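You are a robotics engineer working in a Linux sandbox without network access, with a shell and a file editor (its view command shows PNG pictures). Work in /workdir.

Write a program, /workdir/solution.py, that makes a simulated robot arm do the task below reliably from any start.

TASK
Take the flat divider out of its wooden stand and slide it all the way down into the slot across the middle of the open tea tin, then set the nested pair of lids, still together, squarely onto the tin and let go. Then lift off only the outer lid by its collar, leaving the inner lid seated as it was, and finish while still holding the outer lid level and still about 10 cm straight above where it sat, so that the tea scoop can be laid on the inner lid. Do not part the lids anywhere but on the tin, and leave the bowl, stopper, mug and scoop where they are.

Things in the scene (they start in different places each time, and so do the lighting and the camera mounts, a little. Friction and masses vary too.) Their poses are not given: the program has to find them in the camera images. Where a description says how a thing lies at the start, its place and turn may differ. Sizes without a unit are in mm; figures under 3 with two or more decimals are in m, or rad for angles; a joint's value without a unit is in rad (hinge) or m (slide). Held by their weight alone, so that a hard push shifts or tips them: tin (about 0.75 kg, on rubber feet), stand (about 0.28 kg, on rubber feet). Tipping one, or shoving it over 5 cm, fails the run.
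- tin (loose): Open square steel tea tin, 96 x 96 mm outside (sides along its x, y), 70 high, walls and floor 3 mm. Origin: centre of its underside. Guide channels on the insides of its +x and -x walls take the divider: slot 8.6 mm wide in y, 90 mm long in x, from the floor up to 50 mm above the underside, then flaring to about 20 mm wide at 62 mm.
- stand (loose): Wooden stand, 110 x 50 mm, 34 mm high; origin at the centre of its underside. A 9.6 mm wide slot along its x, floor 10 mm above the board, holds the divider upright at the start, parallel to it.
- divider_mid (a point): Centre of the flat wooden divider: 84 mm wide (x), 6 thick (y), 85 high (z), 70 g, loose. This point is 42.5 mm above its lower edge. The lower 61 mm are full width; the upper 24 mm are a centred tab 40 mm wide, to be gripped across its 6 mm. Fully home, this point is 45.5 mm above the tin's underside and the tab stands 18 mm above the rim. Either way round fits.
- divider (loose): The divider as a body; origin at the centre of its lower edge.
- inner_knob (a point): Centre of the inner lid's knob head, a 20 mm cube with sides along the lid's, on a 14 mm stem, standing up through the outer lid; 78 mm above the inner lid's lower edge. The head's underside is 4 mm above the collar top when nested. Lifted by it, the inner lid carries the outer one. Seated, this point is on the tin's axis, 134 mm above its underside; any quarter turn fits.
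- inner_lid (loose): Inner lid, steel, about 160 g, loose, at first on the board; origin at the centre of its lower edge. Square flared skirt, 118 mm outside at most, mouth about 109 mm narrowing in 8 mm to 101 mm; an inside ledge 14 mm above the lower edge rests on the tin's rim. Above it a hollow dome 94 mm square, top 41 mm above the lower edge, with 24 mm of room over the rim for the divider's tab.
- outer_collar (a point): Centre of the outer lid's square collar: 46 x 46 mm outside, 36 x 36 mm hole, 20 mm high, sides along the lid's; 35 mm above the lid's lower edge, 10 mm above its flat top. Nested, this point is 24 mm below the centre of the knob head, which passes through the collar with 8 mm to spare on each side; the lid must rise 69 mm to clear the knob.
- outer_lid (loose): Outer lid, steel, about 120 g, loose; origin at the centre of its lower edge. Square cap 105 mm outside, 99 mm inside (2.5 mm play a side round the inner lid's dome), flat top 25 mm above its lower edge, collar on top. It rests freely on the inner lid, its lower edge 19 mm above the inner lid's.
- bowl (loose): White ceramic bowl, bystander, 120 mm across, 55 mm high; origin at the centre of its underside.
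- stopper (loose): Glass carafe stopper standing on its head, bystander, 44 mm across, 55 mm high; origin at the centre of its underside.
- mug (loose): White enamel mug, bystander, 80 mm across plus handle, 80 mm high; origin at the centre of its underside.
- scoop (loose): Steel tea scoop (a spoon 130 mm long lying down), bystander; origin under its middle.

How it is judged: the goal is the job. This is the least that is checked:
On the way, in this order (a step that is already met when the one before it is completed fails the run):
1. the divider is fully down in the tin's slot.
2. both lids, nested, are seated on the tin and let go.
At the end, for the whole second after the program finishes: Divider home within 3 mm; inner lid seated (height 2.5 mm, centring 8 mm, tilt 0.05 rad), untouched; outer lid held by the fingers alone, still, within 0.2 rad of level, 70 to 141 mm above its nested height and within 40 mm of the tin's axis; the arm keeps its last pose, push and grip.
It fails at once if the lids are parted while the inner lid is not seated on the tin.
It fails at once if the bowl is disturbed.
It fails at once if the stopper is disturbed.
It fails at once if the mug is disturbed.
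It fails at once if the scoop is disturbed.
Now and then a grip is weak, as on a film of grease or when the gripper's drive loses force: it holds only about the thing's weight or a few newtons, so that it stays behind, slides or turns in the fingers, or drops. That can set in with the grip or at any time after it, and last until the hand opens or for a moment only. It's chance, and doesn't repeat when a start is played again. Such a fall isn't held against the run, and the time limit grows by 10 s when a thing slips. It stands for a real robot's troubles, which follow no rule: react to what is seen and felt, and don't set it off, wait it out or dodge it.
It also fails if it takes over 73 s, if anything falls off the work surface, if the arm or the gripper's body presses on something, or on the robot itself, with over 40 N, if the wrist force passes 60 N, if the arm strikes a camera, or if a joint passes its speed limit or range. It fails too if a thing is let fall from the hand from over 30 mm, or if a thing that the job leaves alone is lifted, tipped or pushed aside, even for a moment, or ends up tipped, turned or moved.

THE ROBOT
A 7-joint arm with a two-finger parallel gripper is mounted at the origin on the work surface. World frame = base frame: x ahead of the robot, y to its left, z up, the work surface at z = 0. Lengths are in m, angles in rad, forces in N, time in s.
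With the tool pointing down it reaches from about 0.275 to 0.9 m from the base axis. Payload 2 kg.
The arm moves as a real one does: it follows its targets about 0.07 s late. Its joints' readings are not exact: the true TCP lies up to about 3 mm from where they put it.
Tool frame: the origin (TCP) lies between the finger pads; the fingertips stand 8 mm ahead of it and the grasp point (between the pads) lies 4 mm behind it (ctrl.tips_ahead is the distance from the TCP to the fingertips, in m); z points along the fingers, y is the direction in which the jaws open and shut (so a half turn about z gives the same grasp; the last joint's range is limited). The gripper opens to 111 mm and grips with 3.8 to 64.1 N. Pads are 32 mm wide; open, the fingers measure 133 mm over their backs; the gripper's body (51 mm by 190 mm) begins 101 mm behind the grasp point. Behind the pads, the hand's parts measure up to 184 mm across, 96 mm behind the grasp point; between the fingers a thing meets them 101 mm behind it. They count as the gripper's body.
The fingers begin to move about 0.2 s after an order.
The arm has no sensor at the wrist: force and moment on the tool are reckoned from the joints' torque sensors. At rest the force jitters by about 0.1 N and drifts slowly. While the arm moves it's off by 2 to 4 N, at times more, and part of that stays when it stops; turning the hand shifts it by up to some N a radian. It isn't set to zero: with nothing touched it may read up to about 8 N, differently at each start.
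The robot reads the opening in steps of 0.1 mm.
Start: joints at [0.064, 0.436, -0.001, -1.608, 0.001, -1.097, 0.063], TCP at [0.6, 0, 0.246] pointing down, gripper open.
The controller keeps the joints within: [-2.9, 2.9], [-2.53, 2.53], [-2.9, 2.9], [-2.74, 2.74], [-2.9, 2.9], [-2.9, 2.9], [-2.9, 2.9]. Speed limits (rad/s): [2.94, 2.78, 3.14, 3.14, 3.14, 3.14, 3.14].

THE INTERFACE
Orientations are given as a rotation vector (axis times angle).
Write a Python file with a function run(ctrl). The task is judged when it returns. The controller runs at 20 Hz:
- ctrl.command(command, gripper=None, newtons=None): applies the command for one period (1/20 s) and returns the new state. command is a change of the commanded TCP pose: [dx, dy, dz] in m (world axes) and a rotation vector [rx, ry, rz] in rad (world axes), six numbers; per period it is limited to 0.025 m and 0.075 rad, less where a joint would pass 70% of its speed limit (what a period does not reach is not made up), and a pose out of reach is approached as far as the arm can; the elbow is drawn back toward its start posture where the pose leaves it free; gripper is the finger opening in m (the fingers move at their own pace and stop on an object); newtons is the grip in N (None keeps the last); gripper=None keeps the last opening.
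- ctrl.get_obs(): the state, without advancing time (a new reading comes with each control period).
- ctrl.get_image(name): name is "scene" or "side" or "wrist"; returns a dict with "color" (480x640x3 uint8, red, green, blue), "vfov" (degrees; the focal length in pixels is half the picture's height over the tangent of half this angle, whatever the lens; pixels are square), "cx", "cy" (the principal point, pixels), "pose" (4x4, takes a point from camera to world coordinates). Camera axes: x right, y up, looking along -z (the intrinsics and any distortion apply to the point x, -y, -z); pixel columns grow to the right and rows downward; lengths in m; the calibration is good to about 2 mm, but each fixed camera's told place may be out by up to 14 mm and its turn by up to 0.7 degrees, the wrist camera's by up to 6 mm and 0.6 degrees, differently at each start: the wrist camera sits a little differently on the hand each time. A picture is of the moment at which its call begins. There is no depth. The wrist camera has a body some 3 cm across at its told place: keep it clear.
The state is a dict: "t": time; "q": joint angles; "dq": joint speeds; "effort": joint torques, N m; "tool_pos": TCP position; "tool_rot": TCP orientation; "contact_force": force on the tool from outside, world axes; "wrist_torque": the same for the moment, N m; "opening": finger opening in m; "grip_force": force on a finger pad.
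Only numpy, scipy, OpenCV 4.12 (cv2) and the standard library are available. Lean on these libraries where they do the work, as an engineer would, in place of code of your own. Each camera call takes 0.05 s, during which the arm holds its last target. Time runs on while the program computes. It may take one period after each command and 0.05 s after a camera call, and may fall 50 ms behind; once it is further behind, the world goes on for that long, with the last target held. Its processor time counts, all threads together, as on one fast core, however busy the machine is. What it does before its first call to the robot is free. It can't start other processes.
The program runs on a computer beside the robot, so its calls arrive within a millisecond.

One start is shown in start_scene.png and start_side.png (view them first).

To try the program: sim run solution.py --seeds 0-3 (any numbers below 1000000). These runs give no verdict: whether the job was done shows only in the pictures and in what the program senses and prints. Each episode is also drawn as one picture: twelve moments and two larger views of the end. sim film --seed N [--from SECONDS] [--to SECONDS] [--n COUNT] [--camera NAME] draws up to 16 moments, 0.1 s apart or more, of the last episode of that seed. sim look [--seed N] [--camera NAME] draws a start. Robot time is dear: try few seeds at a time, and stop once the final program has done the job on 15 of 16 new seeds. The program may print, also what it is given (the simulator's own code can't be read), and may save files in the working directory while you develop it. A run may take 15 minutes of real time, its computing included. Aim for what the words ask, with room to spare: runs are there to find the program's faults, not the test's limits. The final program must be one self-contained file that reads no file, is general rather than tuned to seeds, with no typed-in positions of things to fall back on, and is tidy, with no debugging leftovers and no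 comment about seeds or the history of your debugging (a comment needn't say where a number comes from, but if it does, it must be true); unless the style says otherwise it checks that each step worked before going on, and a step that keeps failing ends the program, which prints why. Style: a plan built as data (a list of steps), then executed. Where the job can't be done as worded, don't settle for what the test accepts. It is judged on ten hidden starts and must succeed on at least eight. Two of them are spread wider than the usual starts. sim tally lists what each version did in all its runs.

View /workdir/start_scene.png

View /workdir/start_side.png

```bash
cd /workdir; ls -la; sim --help; nproc; python3 -c "import numpy, scipy, cv2; print(numpy.__version__, scipy.__version__, cv2.__version__)"; python3 --version
```

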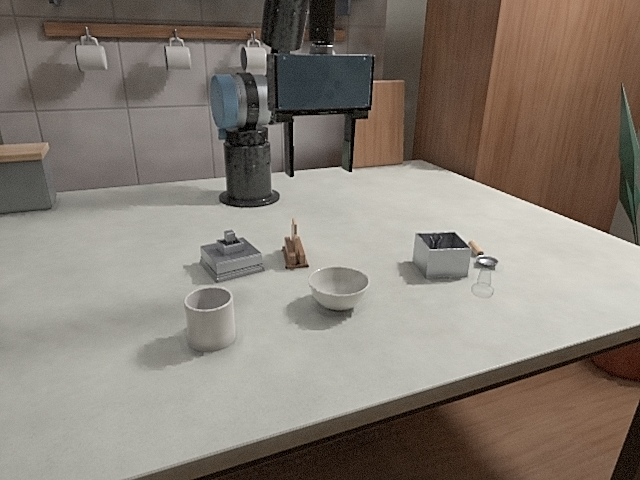

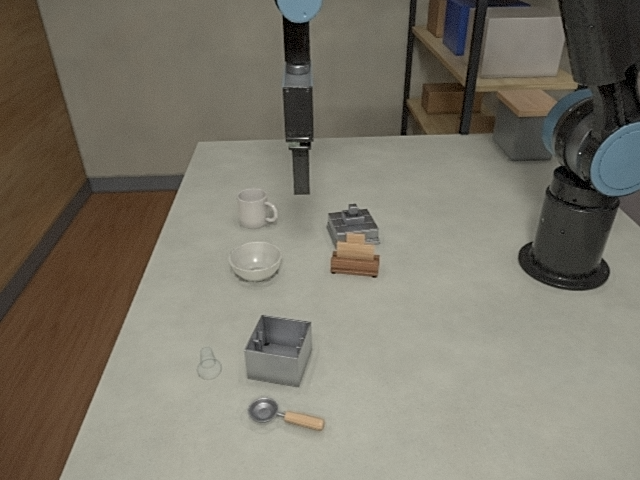

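```text
total 856
drwxr-xr-x  3 agent agent   4096 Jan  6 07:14 .
drwxr-xr-x 23 root  root    4096 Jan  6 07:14 ..
drwxr-xr-x  2 agent agent   4096 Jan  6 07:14 pics
-rw-r--r--  1 agent agent 437434 Jan  1  1970 start_scene.png
-rw-r--r--  1 agent agent 424559 Jan  1  1970 start_side.png
usage: sim [-h] {run,look,film,tally} ...

positional arguments:
  {run,look,film,tally}

options:
  -h, --help            show this help message and exit
4
2.3.5 1.16.1 4.12.0
Python 3.13.15
```

```bash
cd /workdir; sim run --help; sim look --help; sim film --help; sim tally --help; ls pics; for s in 0 1 2 3 4 5; do sim look --seed $s; done; ls pics
```

```text
usage: sim run [-h] [--seeds SEEDS] [--film] program

positional arguments:
  program

options:
  -h, --help     show this help message and exit
  --seeds SEEDS
  --film
usage: sim look [-h] [--seed SEED] [--camera CAMERA]

options:
  -h, --help       show this help message and exit
  --seed SEED
  --camera CAMERA
usage: sim film [-h] [--seed SEED] [--from START] [--to STOP] [--n N]
                [--camera CAMERA]

options:
  -h, --help       show this help message and exit
  --seed SEED
  --from START
  --to STOP
  --n N
  --camera CAMERA
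usage: sim tally [-h] [program]

positional arguments:
  program

options:
  -h, --help  show this help message and exit
picture: /workdir/pics/look_1.png
picture: /workdir/pics/look_2.png
picture: /workdir/pics/look_3.png
picture: /workdir/pics/look_4.png
picture: /workdir/pics/look_5.png
picture: /workdir/pics/look_6.png
look_1.png
look_2.png
look_3.png
look_4.png
look_5.png
look_6.png
```

```bash
cd /workdir; python3 -c "
import cv2,numpy as np
ims=[cv2.imread(f'pics/look_{i}.png') for i in range(1,7)]
print(ims[0].shape)
cv2.imwrite('m.png',np.vstack([np.hstack(ims[:3]),np.hstack(ims[3:])]))
"
```

View /workdir/m.png

```text
(480, 640, 3)
```

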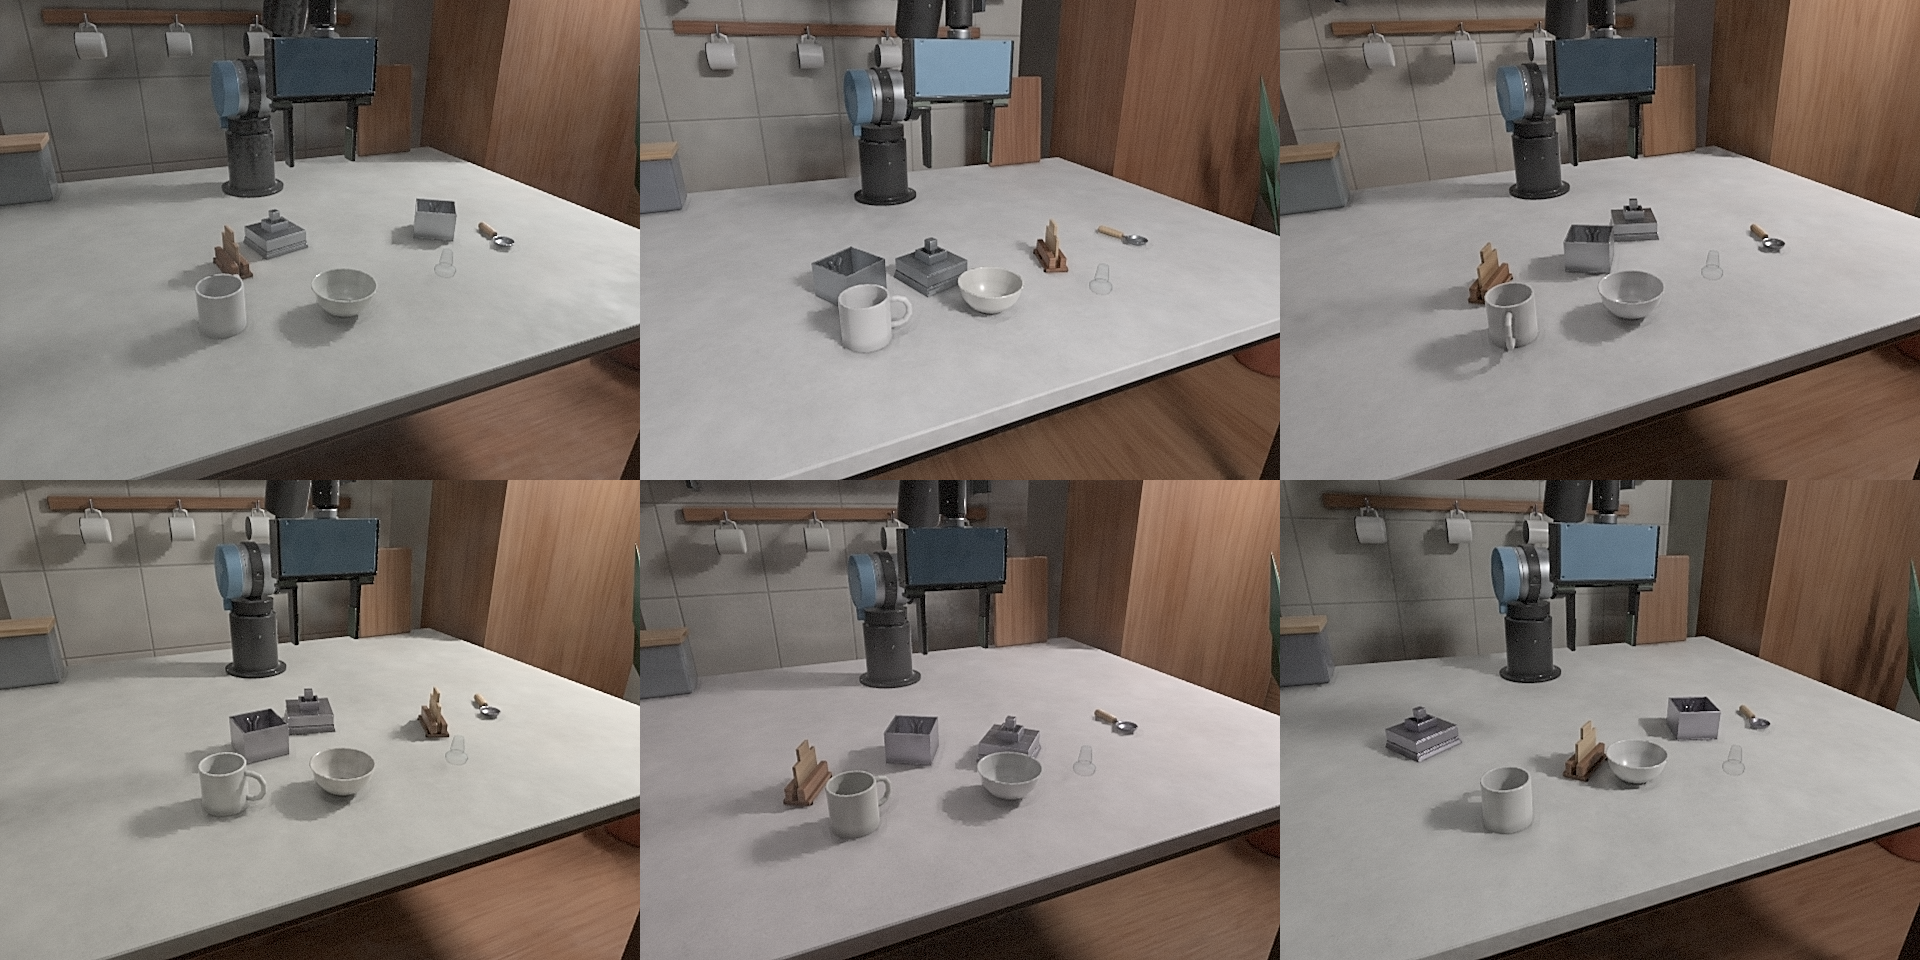

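```bash
cd /workdir; mkdir -p data; cat > probe.py <<'E'
import numpy as np, cv2, pickle, time
from scipy.spatial.transform import Rotation as R
def run(ctrl):
    np.set_printoptions(precision=4,suppress=True)
    o=ctrl.get_obs(); print(o, ctrl.tips_ahead, [a for a in dir(ctrl) if a[0]!='_'])
    out={}
    for n in ('scene','side','wrist'):
        im=ctrl.get_image(n); out[n]=im
        print(n,{k:v for k,v in im.items() if k!='color'})
    T=np.eye(4);T[:3,:3]=R.from_rotvec(o['tool_rot']).as_matrix();T[:3,3]=o['tool_pos']
    print(np.linalg.inv(T)@out['wrist']['pose'])
    for i in range(20): o=ctrl.command([-0.005,0,0.006,0,0,0])
    for i in range(8): o=ctrl.command([0]*6)
    print(o)
    out['wrist2']=ctrl.get_image('wrist')
    pickle.dump(out,open('data/probe.pkl','wb'))
    cv2.imwrite('m.png',np.hstack([out[k]['color'][...,::-1] for k in ('wrist','wrist2')]))
E
sim run probe.py --seeds 0
```

View /workdir/m.png

```text
seed 0: ran (2.9 s)
  peaks (forces smoothed over 0.04 s; joint_speed as a share of its limit): {'wrist_N': 1.73, 'joint_speed': 0.12}
  printed:
    {'t': 0.0, 'q': array([ 0.0644,  0.437 , -0.0011, -1.6082,  0.0007, -1.0971,  0.063 ]), 'dq': array([-0.0009, -0.0005, -0.0006, -0.0003,  0.0007,  0.0021, -0.    ]), 'effort': array([ -1.7238, -42.0593,  -4.0162,  15.9542,  -1.4877,  -0.6476,
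            -0.0544]), 'tool_pos': array([0.5999, 0.0001, 0.2461]), 'tool_rot': array([-3.1415, -0.0001,  0.0012]), 'contact_force': array([ 2.187 ,  2.9639, -4.8855]), 'wrist_torque': array([ 0.282 , -0.307 , -0.0614]), 'grip_force': 0.0, 'opening': 0.11114199999999999} 0.008 ['MotionError', 'command', 'get_image', 'get_obs', 'tips_ahead']
    scene {'vfov': 55.43134368206245, 'cx': 319.77579907739965, 'cy': 236.92725441631555, 'pose': array([[ 0.3712, -0.383 ,  0.8459,  1.3859],
           [ 0.9285,  0.1451, -0.3418, -0.3231],
           [ 0.0082,  0.9123,  0.4095,  0.48  ],
           [ 0.    ,  0.    ,  0.    ,  1.    ]])}
    side {'vfov': 49.27884805416469, 'cx': 321.99783094633773, 'cy': 249.30689119331308, 'pose': array([[-0.9997,  0.0215,  0.009 ,  0.5812],
           [-0.0036, -0.5232,  0.8522,  0.976 ],
           [ 0.023 ,  0.852 ,  0.5231,  0.6638],
           [ 0.    ,  0.    ,  0.    ,  1.    ]])}
    wrist {'vfov': 71.36308441932277, 'cx': 319.6786644668136, 'cy': 240.30712743853167, 'pose': array([[ 0.0001,  0.9752,  0.2213,  0.67  ],
           [-1.    , -0.0001,  0.0009,  0.0065],
           [ 0.0009, -0.2213,  0.9752,  0.435 ],
           [ 0.    ,  0.    ,  0.    ,  1.    ]])}
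    [[ 0.0001  0.9754  0.2206  0.0699]
     [ 1.      0.0002 -0.001  -0.0065]
     [-0.001   0.2206 -0.9754 -0.189 ]
     [ 0.      0.      0.      1.    ]]
    {'t': 1.55, 'q': array([ 0.1065,  0.1841, -0.0364, -1.6624,  0.0068, -1.2982,  0.0694]), 'dq': array([ 0.0039,  0.0045, -0.0092,  0.0017,  0.0008,  0.0006, -0.0001]), 'effort': array([  1.9607, -29.232 ,  -5.1243,  15.5548,  -1.3697,  -0.4439,
            -0.0938]), 'tool_pos': array([ 0.4998, -0.0001,  0.3652]), 'tool_rot': array([ 3.1413, -0.0008, -0.0047]), 'contact_force': array([ 2.5727,  3.3235, -4.9848]), 'wrist_torque': array([ 0.3635, -0.3639, -0.0659]), 'grip_force': 0.0, 'opening': 0.11114199999999999}
seed 0 drawn, picture: /workdir/pics/film_1_0.png
1 run
```

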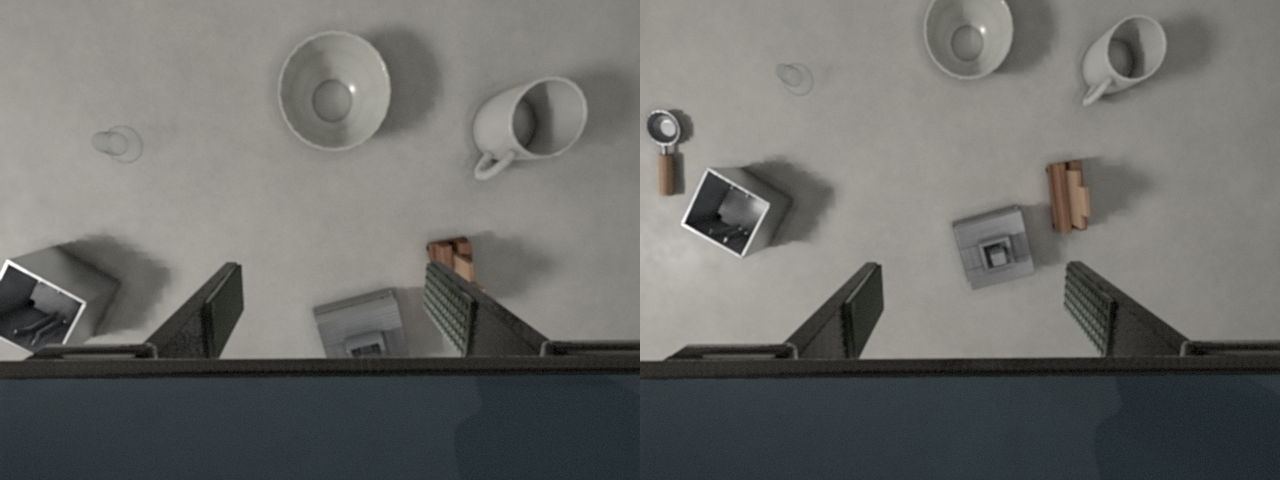

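```bash
cd /workdir; cat > probe.py <<'E'
import numpy as np, cv2, pickle, time, os
from scipy.spatial.transform import Rotation as R
def run(ctrl):
    np.set_printoptions(precision=5,suppress=True)
    out=[]
    def snap(n):
        o=ctrl.get_obs(); im=ctrl.get_image(n); im['obs']=o; im['name']=n; out.append(im)
        if n=='wrist':
            T=np.eye(4);T[:3,:3]=R.from_rotvec(o['tool_rot']).as_matrix();T[:3,3]=o['tool_pos']
            X=np.linalg.inv(T)@im['pose']; print(X[:3,3],R.from_matrix(X[:3,:3]).as_rotvec(),im['vfov'],im['cx'],im['cy'])
    snap('wrist')
    d=np.array([-0.18,0,0.14]);N=22
    s=np.linspace(0,1,N+1);s=s**3*(10-15*s+6*s*s)
    for k in np.diff(s): o=ctrl.command([*(d*k),0,0,0])
    for i in range(5): o=ctrl.command([0]*6); 
    print(o['tool_pos'],o['q'])
    for n in ('wrist','scene','side'): snap(n)
    pickle.dump(out,open('data/survey_%.4f.pkl'%out[0]['vfov'],'wb'))
E
sim run probe.py --seeds 0-7 | grep -v drawn; ls data
```

```text
seed 0: ran (2.85 s)
  peaks (forces smoothed over 0.04 s; joint_speed as a share of its limit): {'wrist_N': 1.49, 'joint_speed': 0.26}
  printed:
    [ 0.06989 -0.00646 -0.18901] [2.10331 2.10341 0.23384] 71.36308441932277 319.6786644668136 240.30712743853167
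    [ 0.42026 -0.0001   0.38489] [ 0.15255  0.03076 -0.06371 -1.78784  0.0021  -1.32646  0.08896]
    [ 0.06989 -0.00646 -0.18901] [2.10331 2.10341 0.23385] 71.36308441932277 319.6786644668136 240.30712743853167
seed 1: ran (2.85 s)
  peaks (forces smoothed over 0.04 s; joint_speed as a share of its limit): {'wrist_N': 1.49, 'joint_speed': 0.26}
  printed:
    [ 0.06989 -0.00646 -0.18901] [2.10331 2.10341 0.23385] 71.36308441932277 319.6786644668136 240.30712743853167
    [ 0.42026 -0.0001   0.38489] [ 0.15256  0.03076 -0.06371 -1.78784  0.00209 -1.32646  0.08896]
    [ 0.06989 -0.00646 -0.18901] [2.1033  2.10341 0.23385] 71.36308441932277 319.6786644668136 240.30712743853167
seed 2: ran (2.85 s)
  peaks (forces smoothed over 0.04 s; joint_speed as a share of its limit): {'wrist_N': 1.49, 'joint_speed': 0.26}
  printed:
    [ 0.06989 -0.00646 -0.189  ] [2.1033  2.10341 0.23386] 71.36308441932277 319.6786644668136 240.30712743853167
    [ 0.42027 -0.0001   0.38489] [ 0.15256  0.03077 -0.06371 -1.78784  0.0021  -1.32646  0.08897]
    [ 0.06989 -0.00646 -0.18901] [2.1033  2.10341 0.23385] 71.36308441932277 319.6786644668136 240.30712743853167
seed 3: ran (2.85 s)
  peaks (forces smoothed over 0.04 s; joint_speed as a share of its limit): {'wrist_N': 1.49, 'joint_speed': 0.26}
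  printed:
    [ 0.06989 -0.00646 -0.18901] [2.10331 2.1034  0.23385] 71.36308441932277 319.6786644668136 240.30712743853167
    [ 0.42027 -0.0001   0.38489] [ 0.15255  0.03076 -0.06371 -1.78783  0.0021  -1.32646  0.08897]
    [ 0.06989 -0.00646 -0.18901] [2.10331 2.10339 0.23385] 71.36308441932277 319.6786644668136 240.30712743853167
seed 4: ran (2.85 s)
  peaks (forces smoothed over 0.04 s; joint_speed as a share of its limit): {'wrist_N': 1.49, 'joint_speed': 0.26}
  printed:
    [ 0.06989 -0.00645 -0.18901] [2.1033  2.10341 0.23385] 71.36308441932277 319.6786644668136 240.30712743853167
    [ 0.42026 -0.0001   0.38489] [ 0.15255  0.03077 -0.0637  -1.78784  0.0021  -1.32646  0.08897]
    [ 0.06989 -0.00645 -0.18901] [2.10331 2.10341 0.23384] 71.36308441932277 319.6786644668136 240.30712743853167
seed 5: ran (2.85 s)
  peaks (forces smoothed over 0.04 s; joint_speed as a share of its limit): {'wrist_N': 1.49, 'joint_speed': 0.26}
  printed:
    [ 0.0699  -0.00646 -0.18901] [2.1033  2.10342 0.23384] 71.36308441932277 319.6786644668136 240.30712743853167
    [ 0.42026 -0.0001   0.38489] [ 0.15255  0.03077 -0.0637  -1.78784  0.0021  -1.32646  0.08897]
    [ 0.06989 -0.00646 -0.18901] [2.10331 2.1034  0.23384] 71.36308441932277 319.6786644668136 240.30712743853167
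seed 6: ran (2.85 s)
  peaks (forces smoothed over 0.04 s; joint_speed as a share of its limit): {'wrist_N': 1.49, 'joint_speed': 0.26}
  printed:
    [ 0.06989 -0.00646 -0.18901] [2.10331 2.1034  0.23386] 71.36308441932277 319.6786644668136 240.30712743853167
    [ 0.42026 -0.00011  0.38489] [ 0.15255  0.03076 -0.06371 -1.78784  0.0021  -1.32646  0.08896]
    [ 0.06989 -0.00646 -0.18901] [2.10331 2.10341 0.23385] 71.36308441932277 319.6786644668136 240.30712743853167
seed 7: ran (2.85 s)
  peaks (forces smoothed over 0.04 s; joint_speed as a share of its limit): {'wrist_N': 1.49, 'joint_speed': 0.26}
  printed:
    [ 0.06989 -0.00645 -0.18901] [2.10332 2.10341 0.23384] 71.36308441932277 319.6786644668136 240.30712743853167
    [ 0.42027 -0.00011  0.38489] [ 0.15255  0.03076 -0.06371 -1.78784  0.00209 -1.32646  0.08897]
    [ 0.06989 -0.00646 -0.18901] [2.10331 2.1034  0.23386] 71.36308441932277 319.6786644668136 240.30712743853167
8 run
probe.pkl
survey_71.3631.pkl
```

```bash
cd /workdir; mv data/survey_71.3631.pkl data/survey7.pkl; python3 -c "
import pickle,cv2,numpy as np
d=pickle.load(open('data/survey7.pkl','rb'))
ims=[x['color'][...,::-1] for x in d]
cv2.imwrite('m.png',cv2.resize(np.vstack([np.hstack(ims[:2]),np.hstack(ims[2:])]),None,fx=1.5,fy=1.5,interpolation=cv2.INTER_CUBIC))
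"
```

View /workdir/m.png

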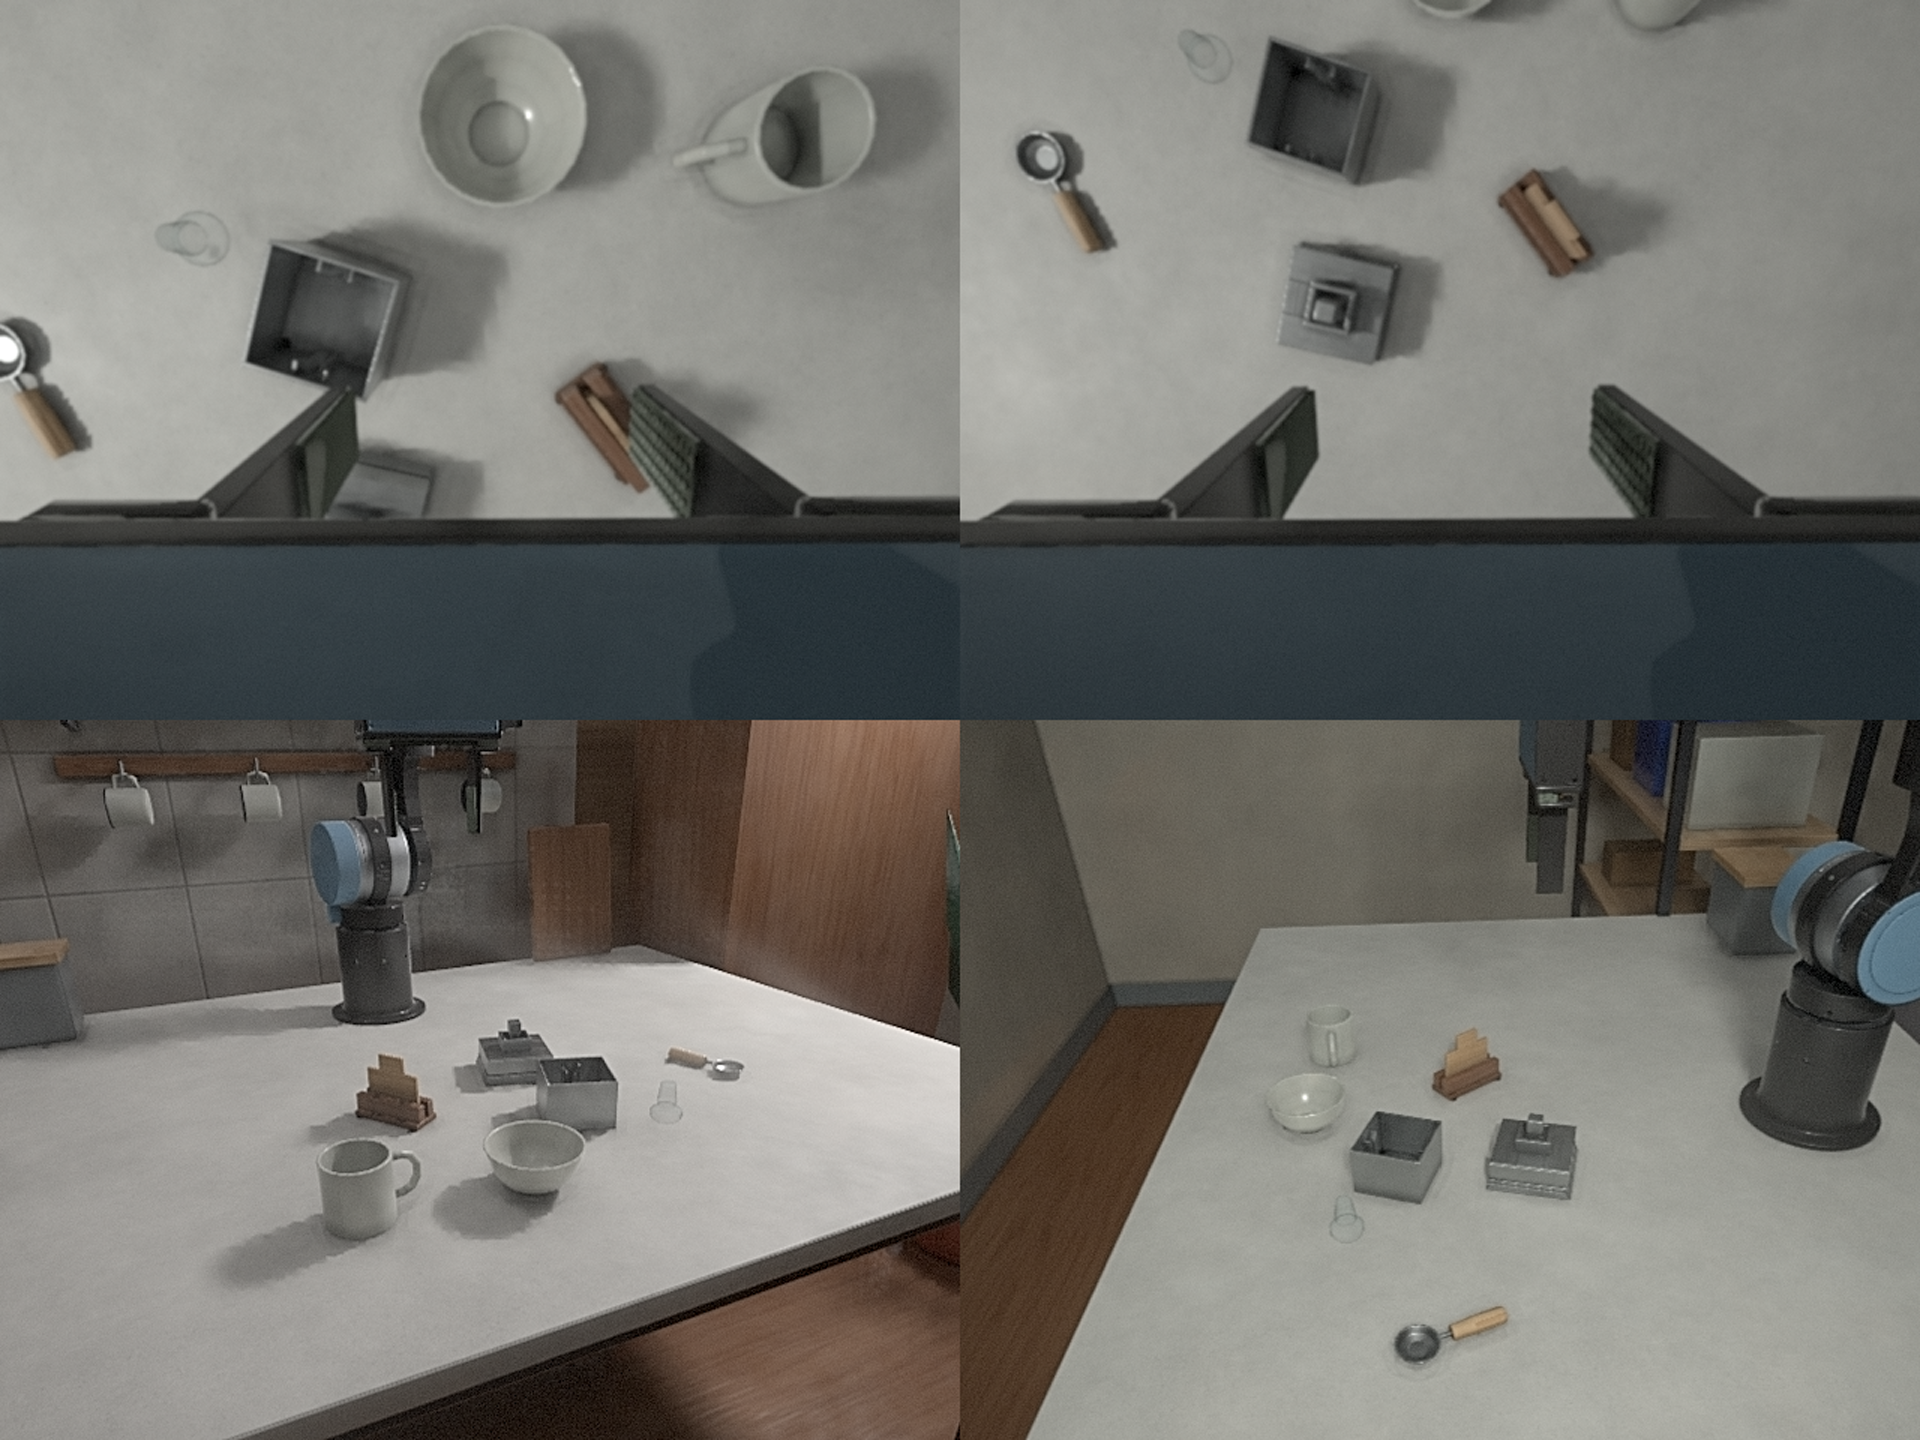

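```bash
cd /workdir; cat > probe.py <<'E'
import numpy as np, cv2, pickle, time, os
from scipy.spatial.transform import Rotation as R
DOWN=R.from_rotvec([np.pi,0,0])
def run(ctrl):
    np.set_printoptions(precision=4,suppress=True)
    out=[]
    st={'p':np.array(ctrl.get_obs()['tool_pos']),'r':R.from_rotvec(ctrl.get_obs()['tool_rot'])}
    def snap(n):
        o=ctrl.get_obs(); im=ctrl.get_image(n); im['obs']=o; im['name']=n; out.append(im); return im
    def move(p,yaw,g=None):
        r=R.from_rotvec([0,0,yaw])*DOWN
        d=np.array(p)-st['p']; w=(r*st['r'].inv()).as_rotvec()
        N=int(max(8,np.linalg.norm(d)/0.018*1.875,np.linalg.norm(w)/0.065*1.875))
        s=np.linspace(0,1,N+1);s=s**3*(10-15*s+6*s*s)
        for k in np.diff(s): o=ctrl.command([*(d*k),*(w*k)],gripper=g)
        e=[]
        for i in range(6): o=ctrl.command([0]*6); e.append(np.linalg.norm(o['tool_pos']-p)*1e3)
        st['p']=np.array(p);st['r']=r
        print(round(o['t'],2),np.round(e,1),(o['tool_pos']-p)*1e3,(R.from_rotvec(o['tool_rot'])*r.inv()).as_rotvec(),o['contact_force'])
    def ray(im,u,v,z):
        f=240/np.tan(np.radians(im['vfov'])/2); d=im['pose'][:3,:3]@[(u-im['cx'])/f,-(v-im['cy'])/f,-1]; c=im['pose'][:3,3]
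        return c+d*(z-c[2])/d[2]
    move([0.42,0,0.386],0); im=snap('wrist')
    P=[ray(im,233,73,.07),ray(im,245,205,.088),ray(im,407,152,.095)]; print(P)
    for p,yaws in zip(P,([-.3,1.27,-1.87],[-1.7,-.15,1.4],[.55,-1.0])):
        for y in yaws:
            move([p[0]-.03*np.cos(y),p[1]-.03*np.sin(y),0.135],y); snap('wrist')
    move(st['p'],-1.0,0.03);snap('wrist')
    pickle.dump(out,open('data/close7.pkl','wb'))
E
sim run probe.py --seeds 7 | grep -v drawn; python3 -c "
import pickle,cv2,numpy as np
d=pickle.load(open('data/close7.pkl','rb'))
ims=[cv2.resize(x['color'][:360,140:500,::-1],None,fx=1.8,fy=1.8,interpolation=cv2.INTER_CUBIC) for x in d[1:]]
cv2.imwrite('m.png',np.vstack([np.hstack(ims[i:i+3]) for i in (0,3,6)]))
"
```

View /workdir/m.png

```text
seed 7: ran (23.55 s)
  peaks (forces smoothed over 0.04 s; joint_speed as a share of its limit): {'wrist_N': 1.51, 'joint_speed': 0.42}
  printed:
    1.45 [1.6 0.6 0.4 0.9 1.1 1. ] [ 0.1085 -0.2349 -1.0065] [-0.0004  0.0025 -0.0006] [ 1.483  -2.3933  0.6032]
    [array([0.6134, 0.1257, 0.07  ]), array([0.4321, 0.1143, 0.088 ]), array([ 0.5064, -0.1155,  0.095 ])]
    3.5 [0.6 0.7 0.8 0.9 1.  1. ] [-0.0505 -0.2403  0.9542] [-0.0004 -0.0012 -0.0002] [ 1.2252 -3.9217 -0.4347]
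    6.1 [1.1 0.8 0.6 0.6 0.5 0.5] [0.0519 0.262  0.4227] [ 0.0007 -0.0004  0.0007] [-2.0016 -1.2565  0.4532]
    10.95 [0.5 0.5 0.5 0.5 0.5 0.5] [ 0.0791 -0.1355  0.4472] [-0.0006  0.0003 -0.0002] [-1.0821 -6.3973 -0.186 ]
    12.25 [2.  1.3 0.6 0.5 0.8 1. ] [ 0.9187 -0.3975 -0.2442] [-0.0015  0.0006 -0.001 ] [ 0.1803 -7.1201 -0.1175]
    14.8 [1.1 1.  0.8 0.7 0.6 0.5] [0.0894 0.1019 0.4642] [-0.0001 -0.0013  0.0007] [ 0.6224 -4.4462 -0.2251]
    17.35 [0.5 0.4 0.4 0.4 0.4 0.4] [0.0288 0.121  0.4164] [ 0.0007 -0.0002  0.0005] [-2.2317 -2.0936 -0.4906]
    18.9 [0.8 0.4 0.5 1.2 1.5 1.6] [0.6287 1.24   0.7267] [ 0.0009 -0.0013  0.0016] [-0.3145 -2.2185 -0.1372]
    21.45 [0.5 0.4 0.5 0.6 0.6 0.6] [ 0.058  -0.2564  0.5624] [-0.0005 -0.0005 -0.0006] [-0.0067 -5.8517  0.7755]
    22.2 [0.5 0.5 0.5 0.5 0.4 0.4] [ 0.0612 -0.0821  0.4247] [-0.0007 -0.0003 -0.    ] [ 0.51   -5.604   0.3151]
1 run
```

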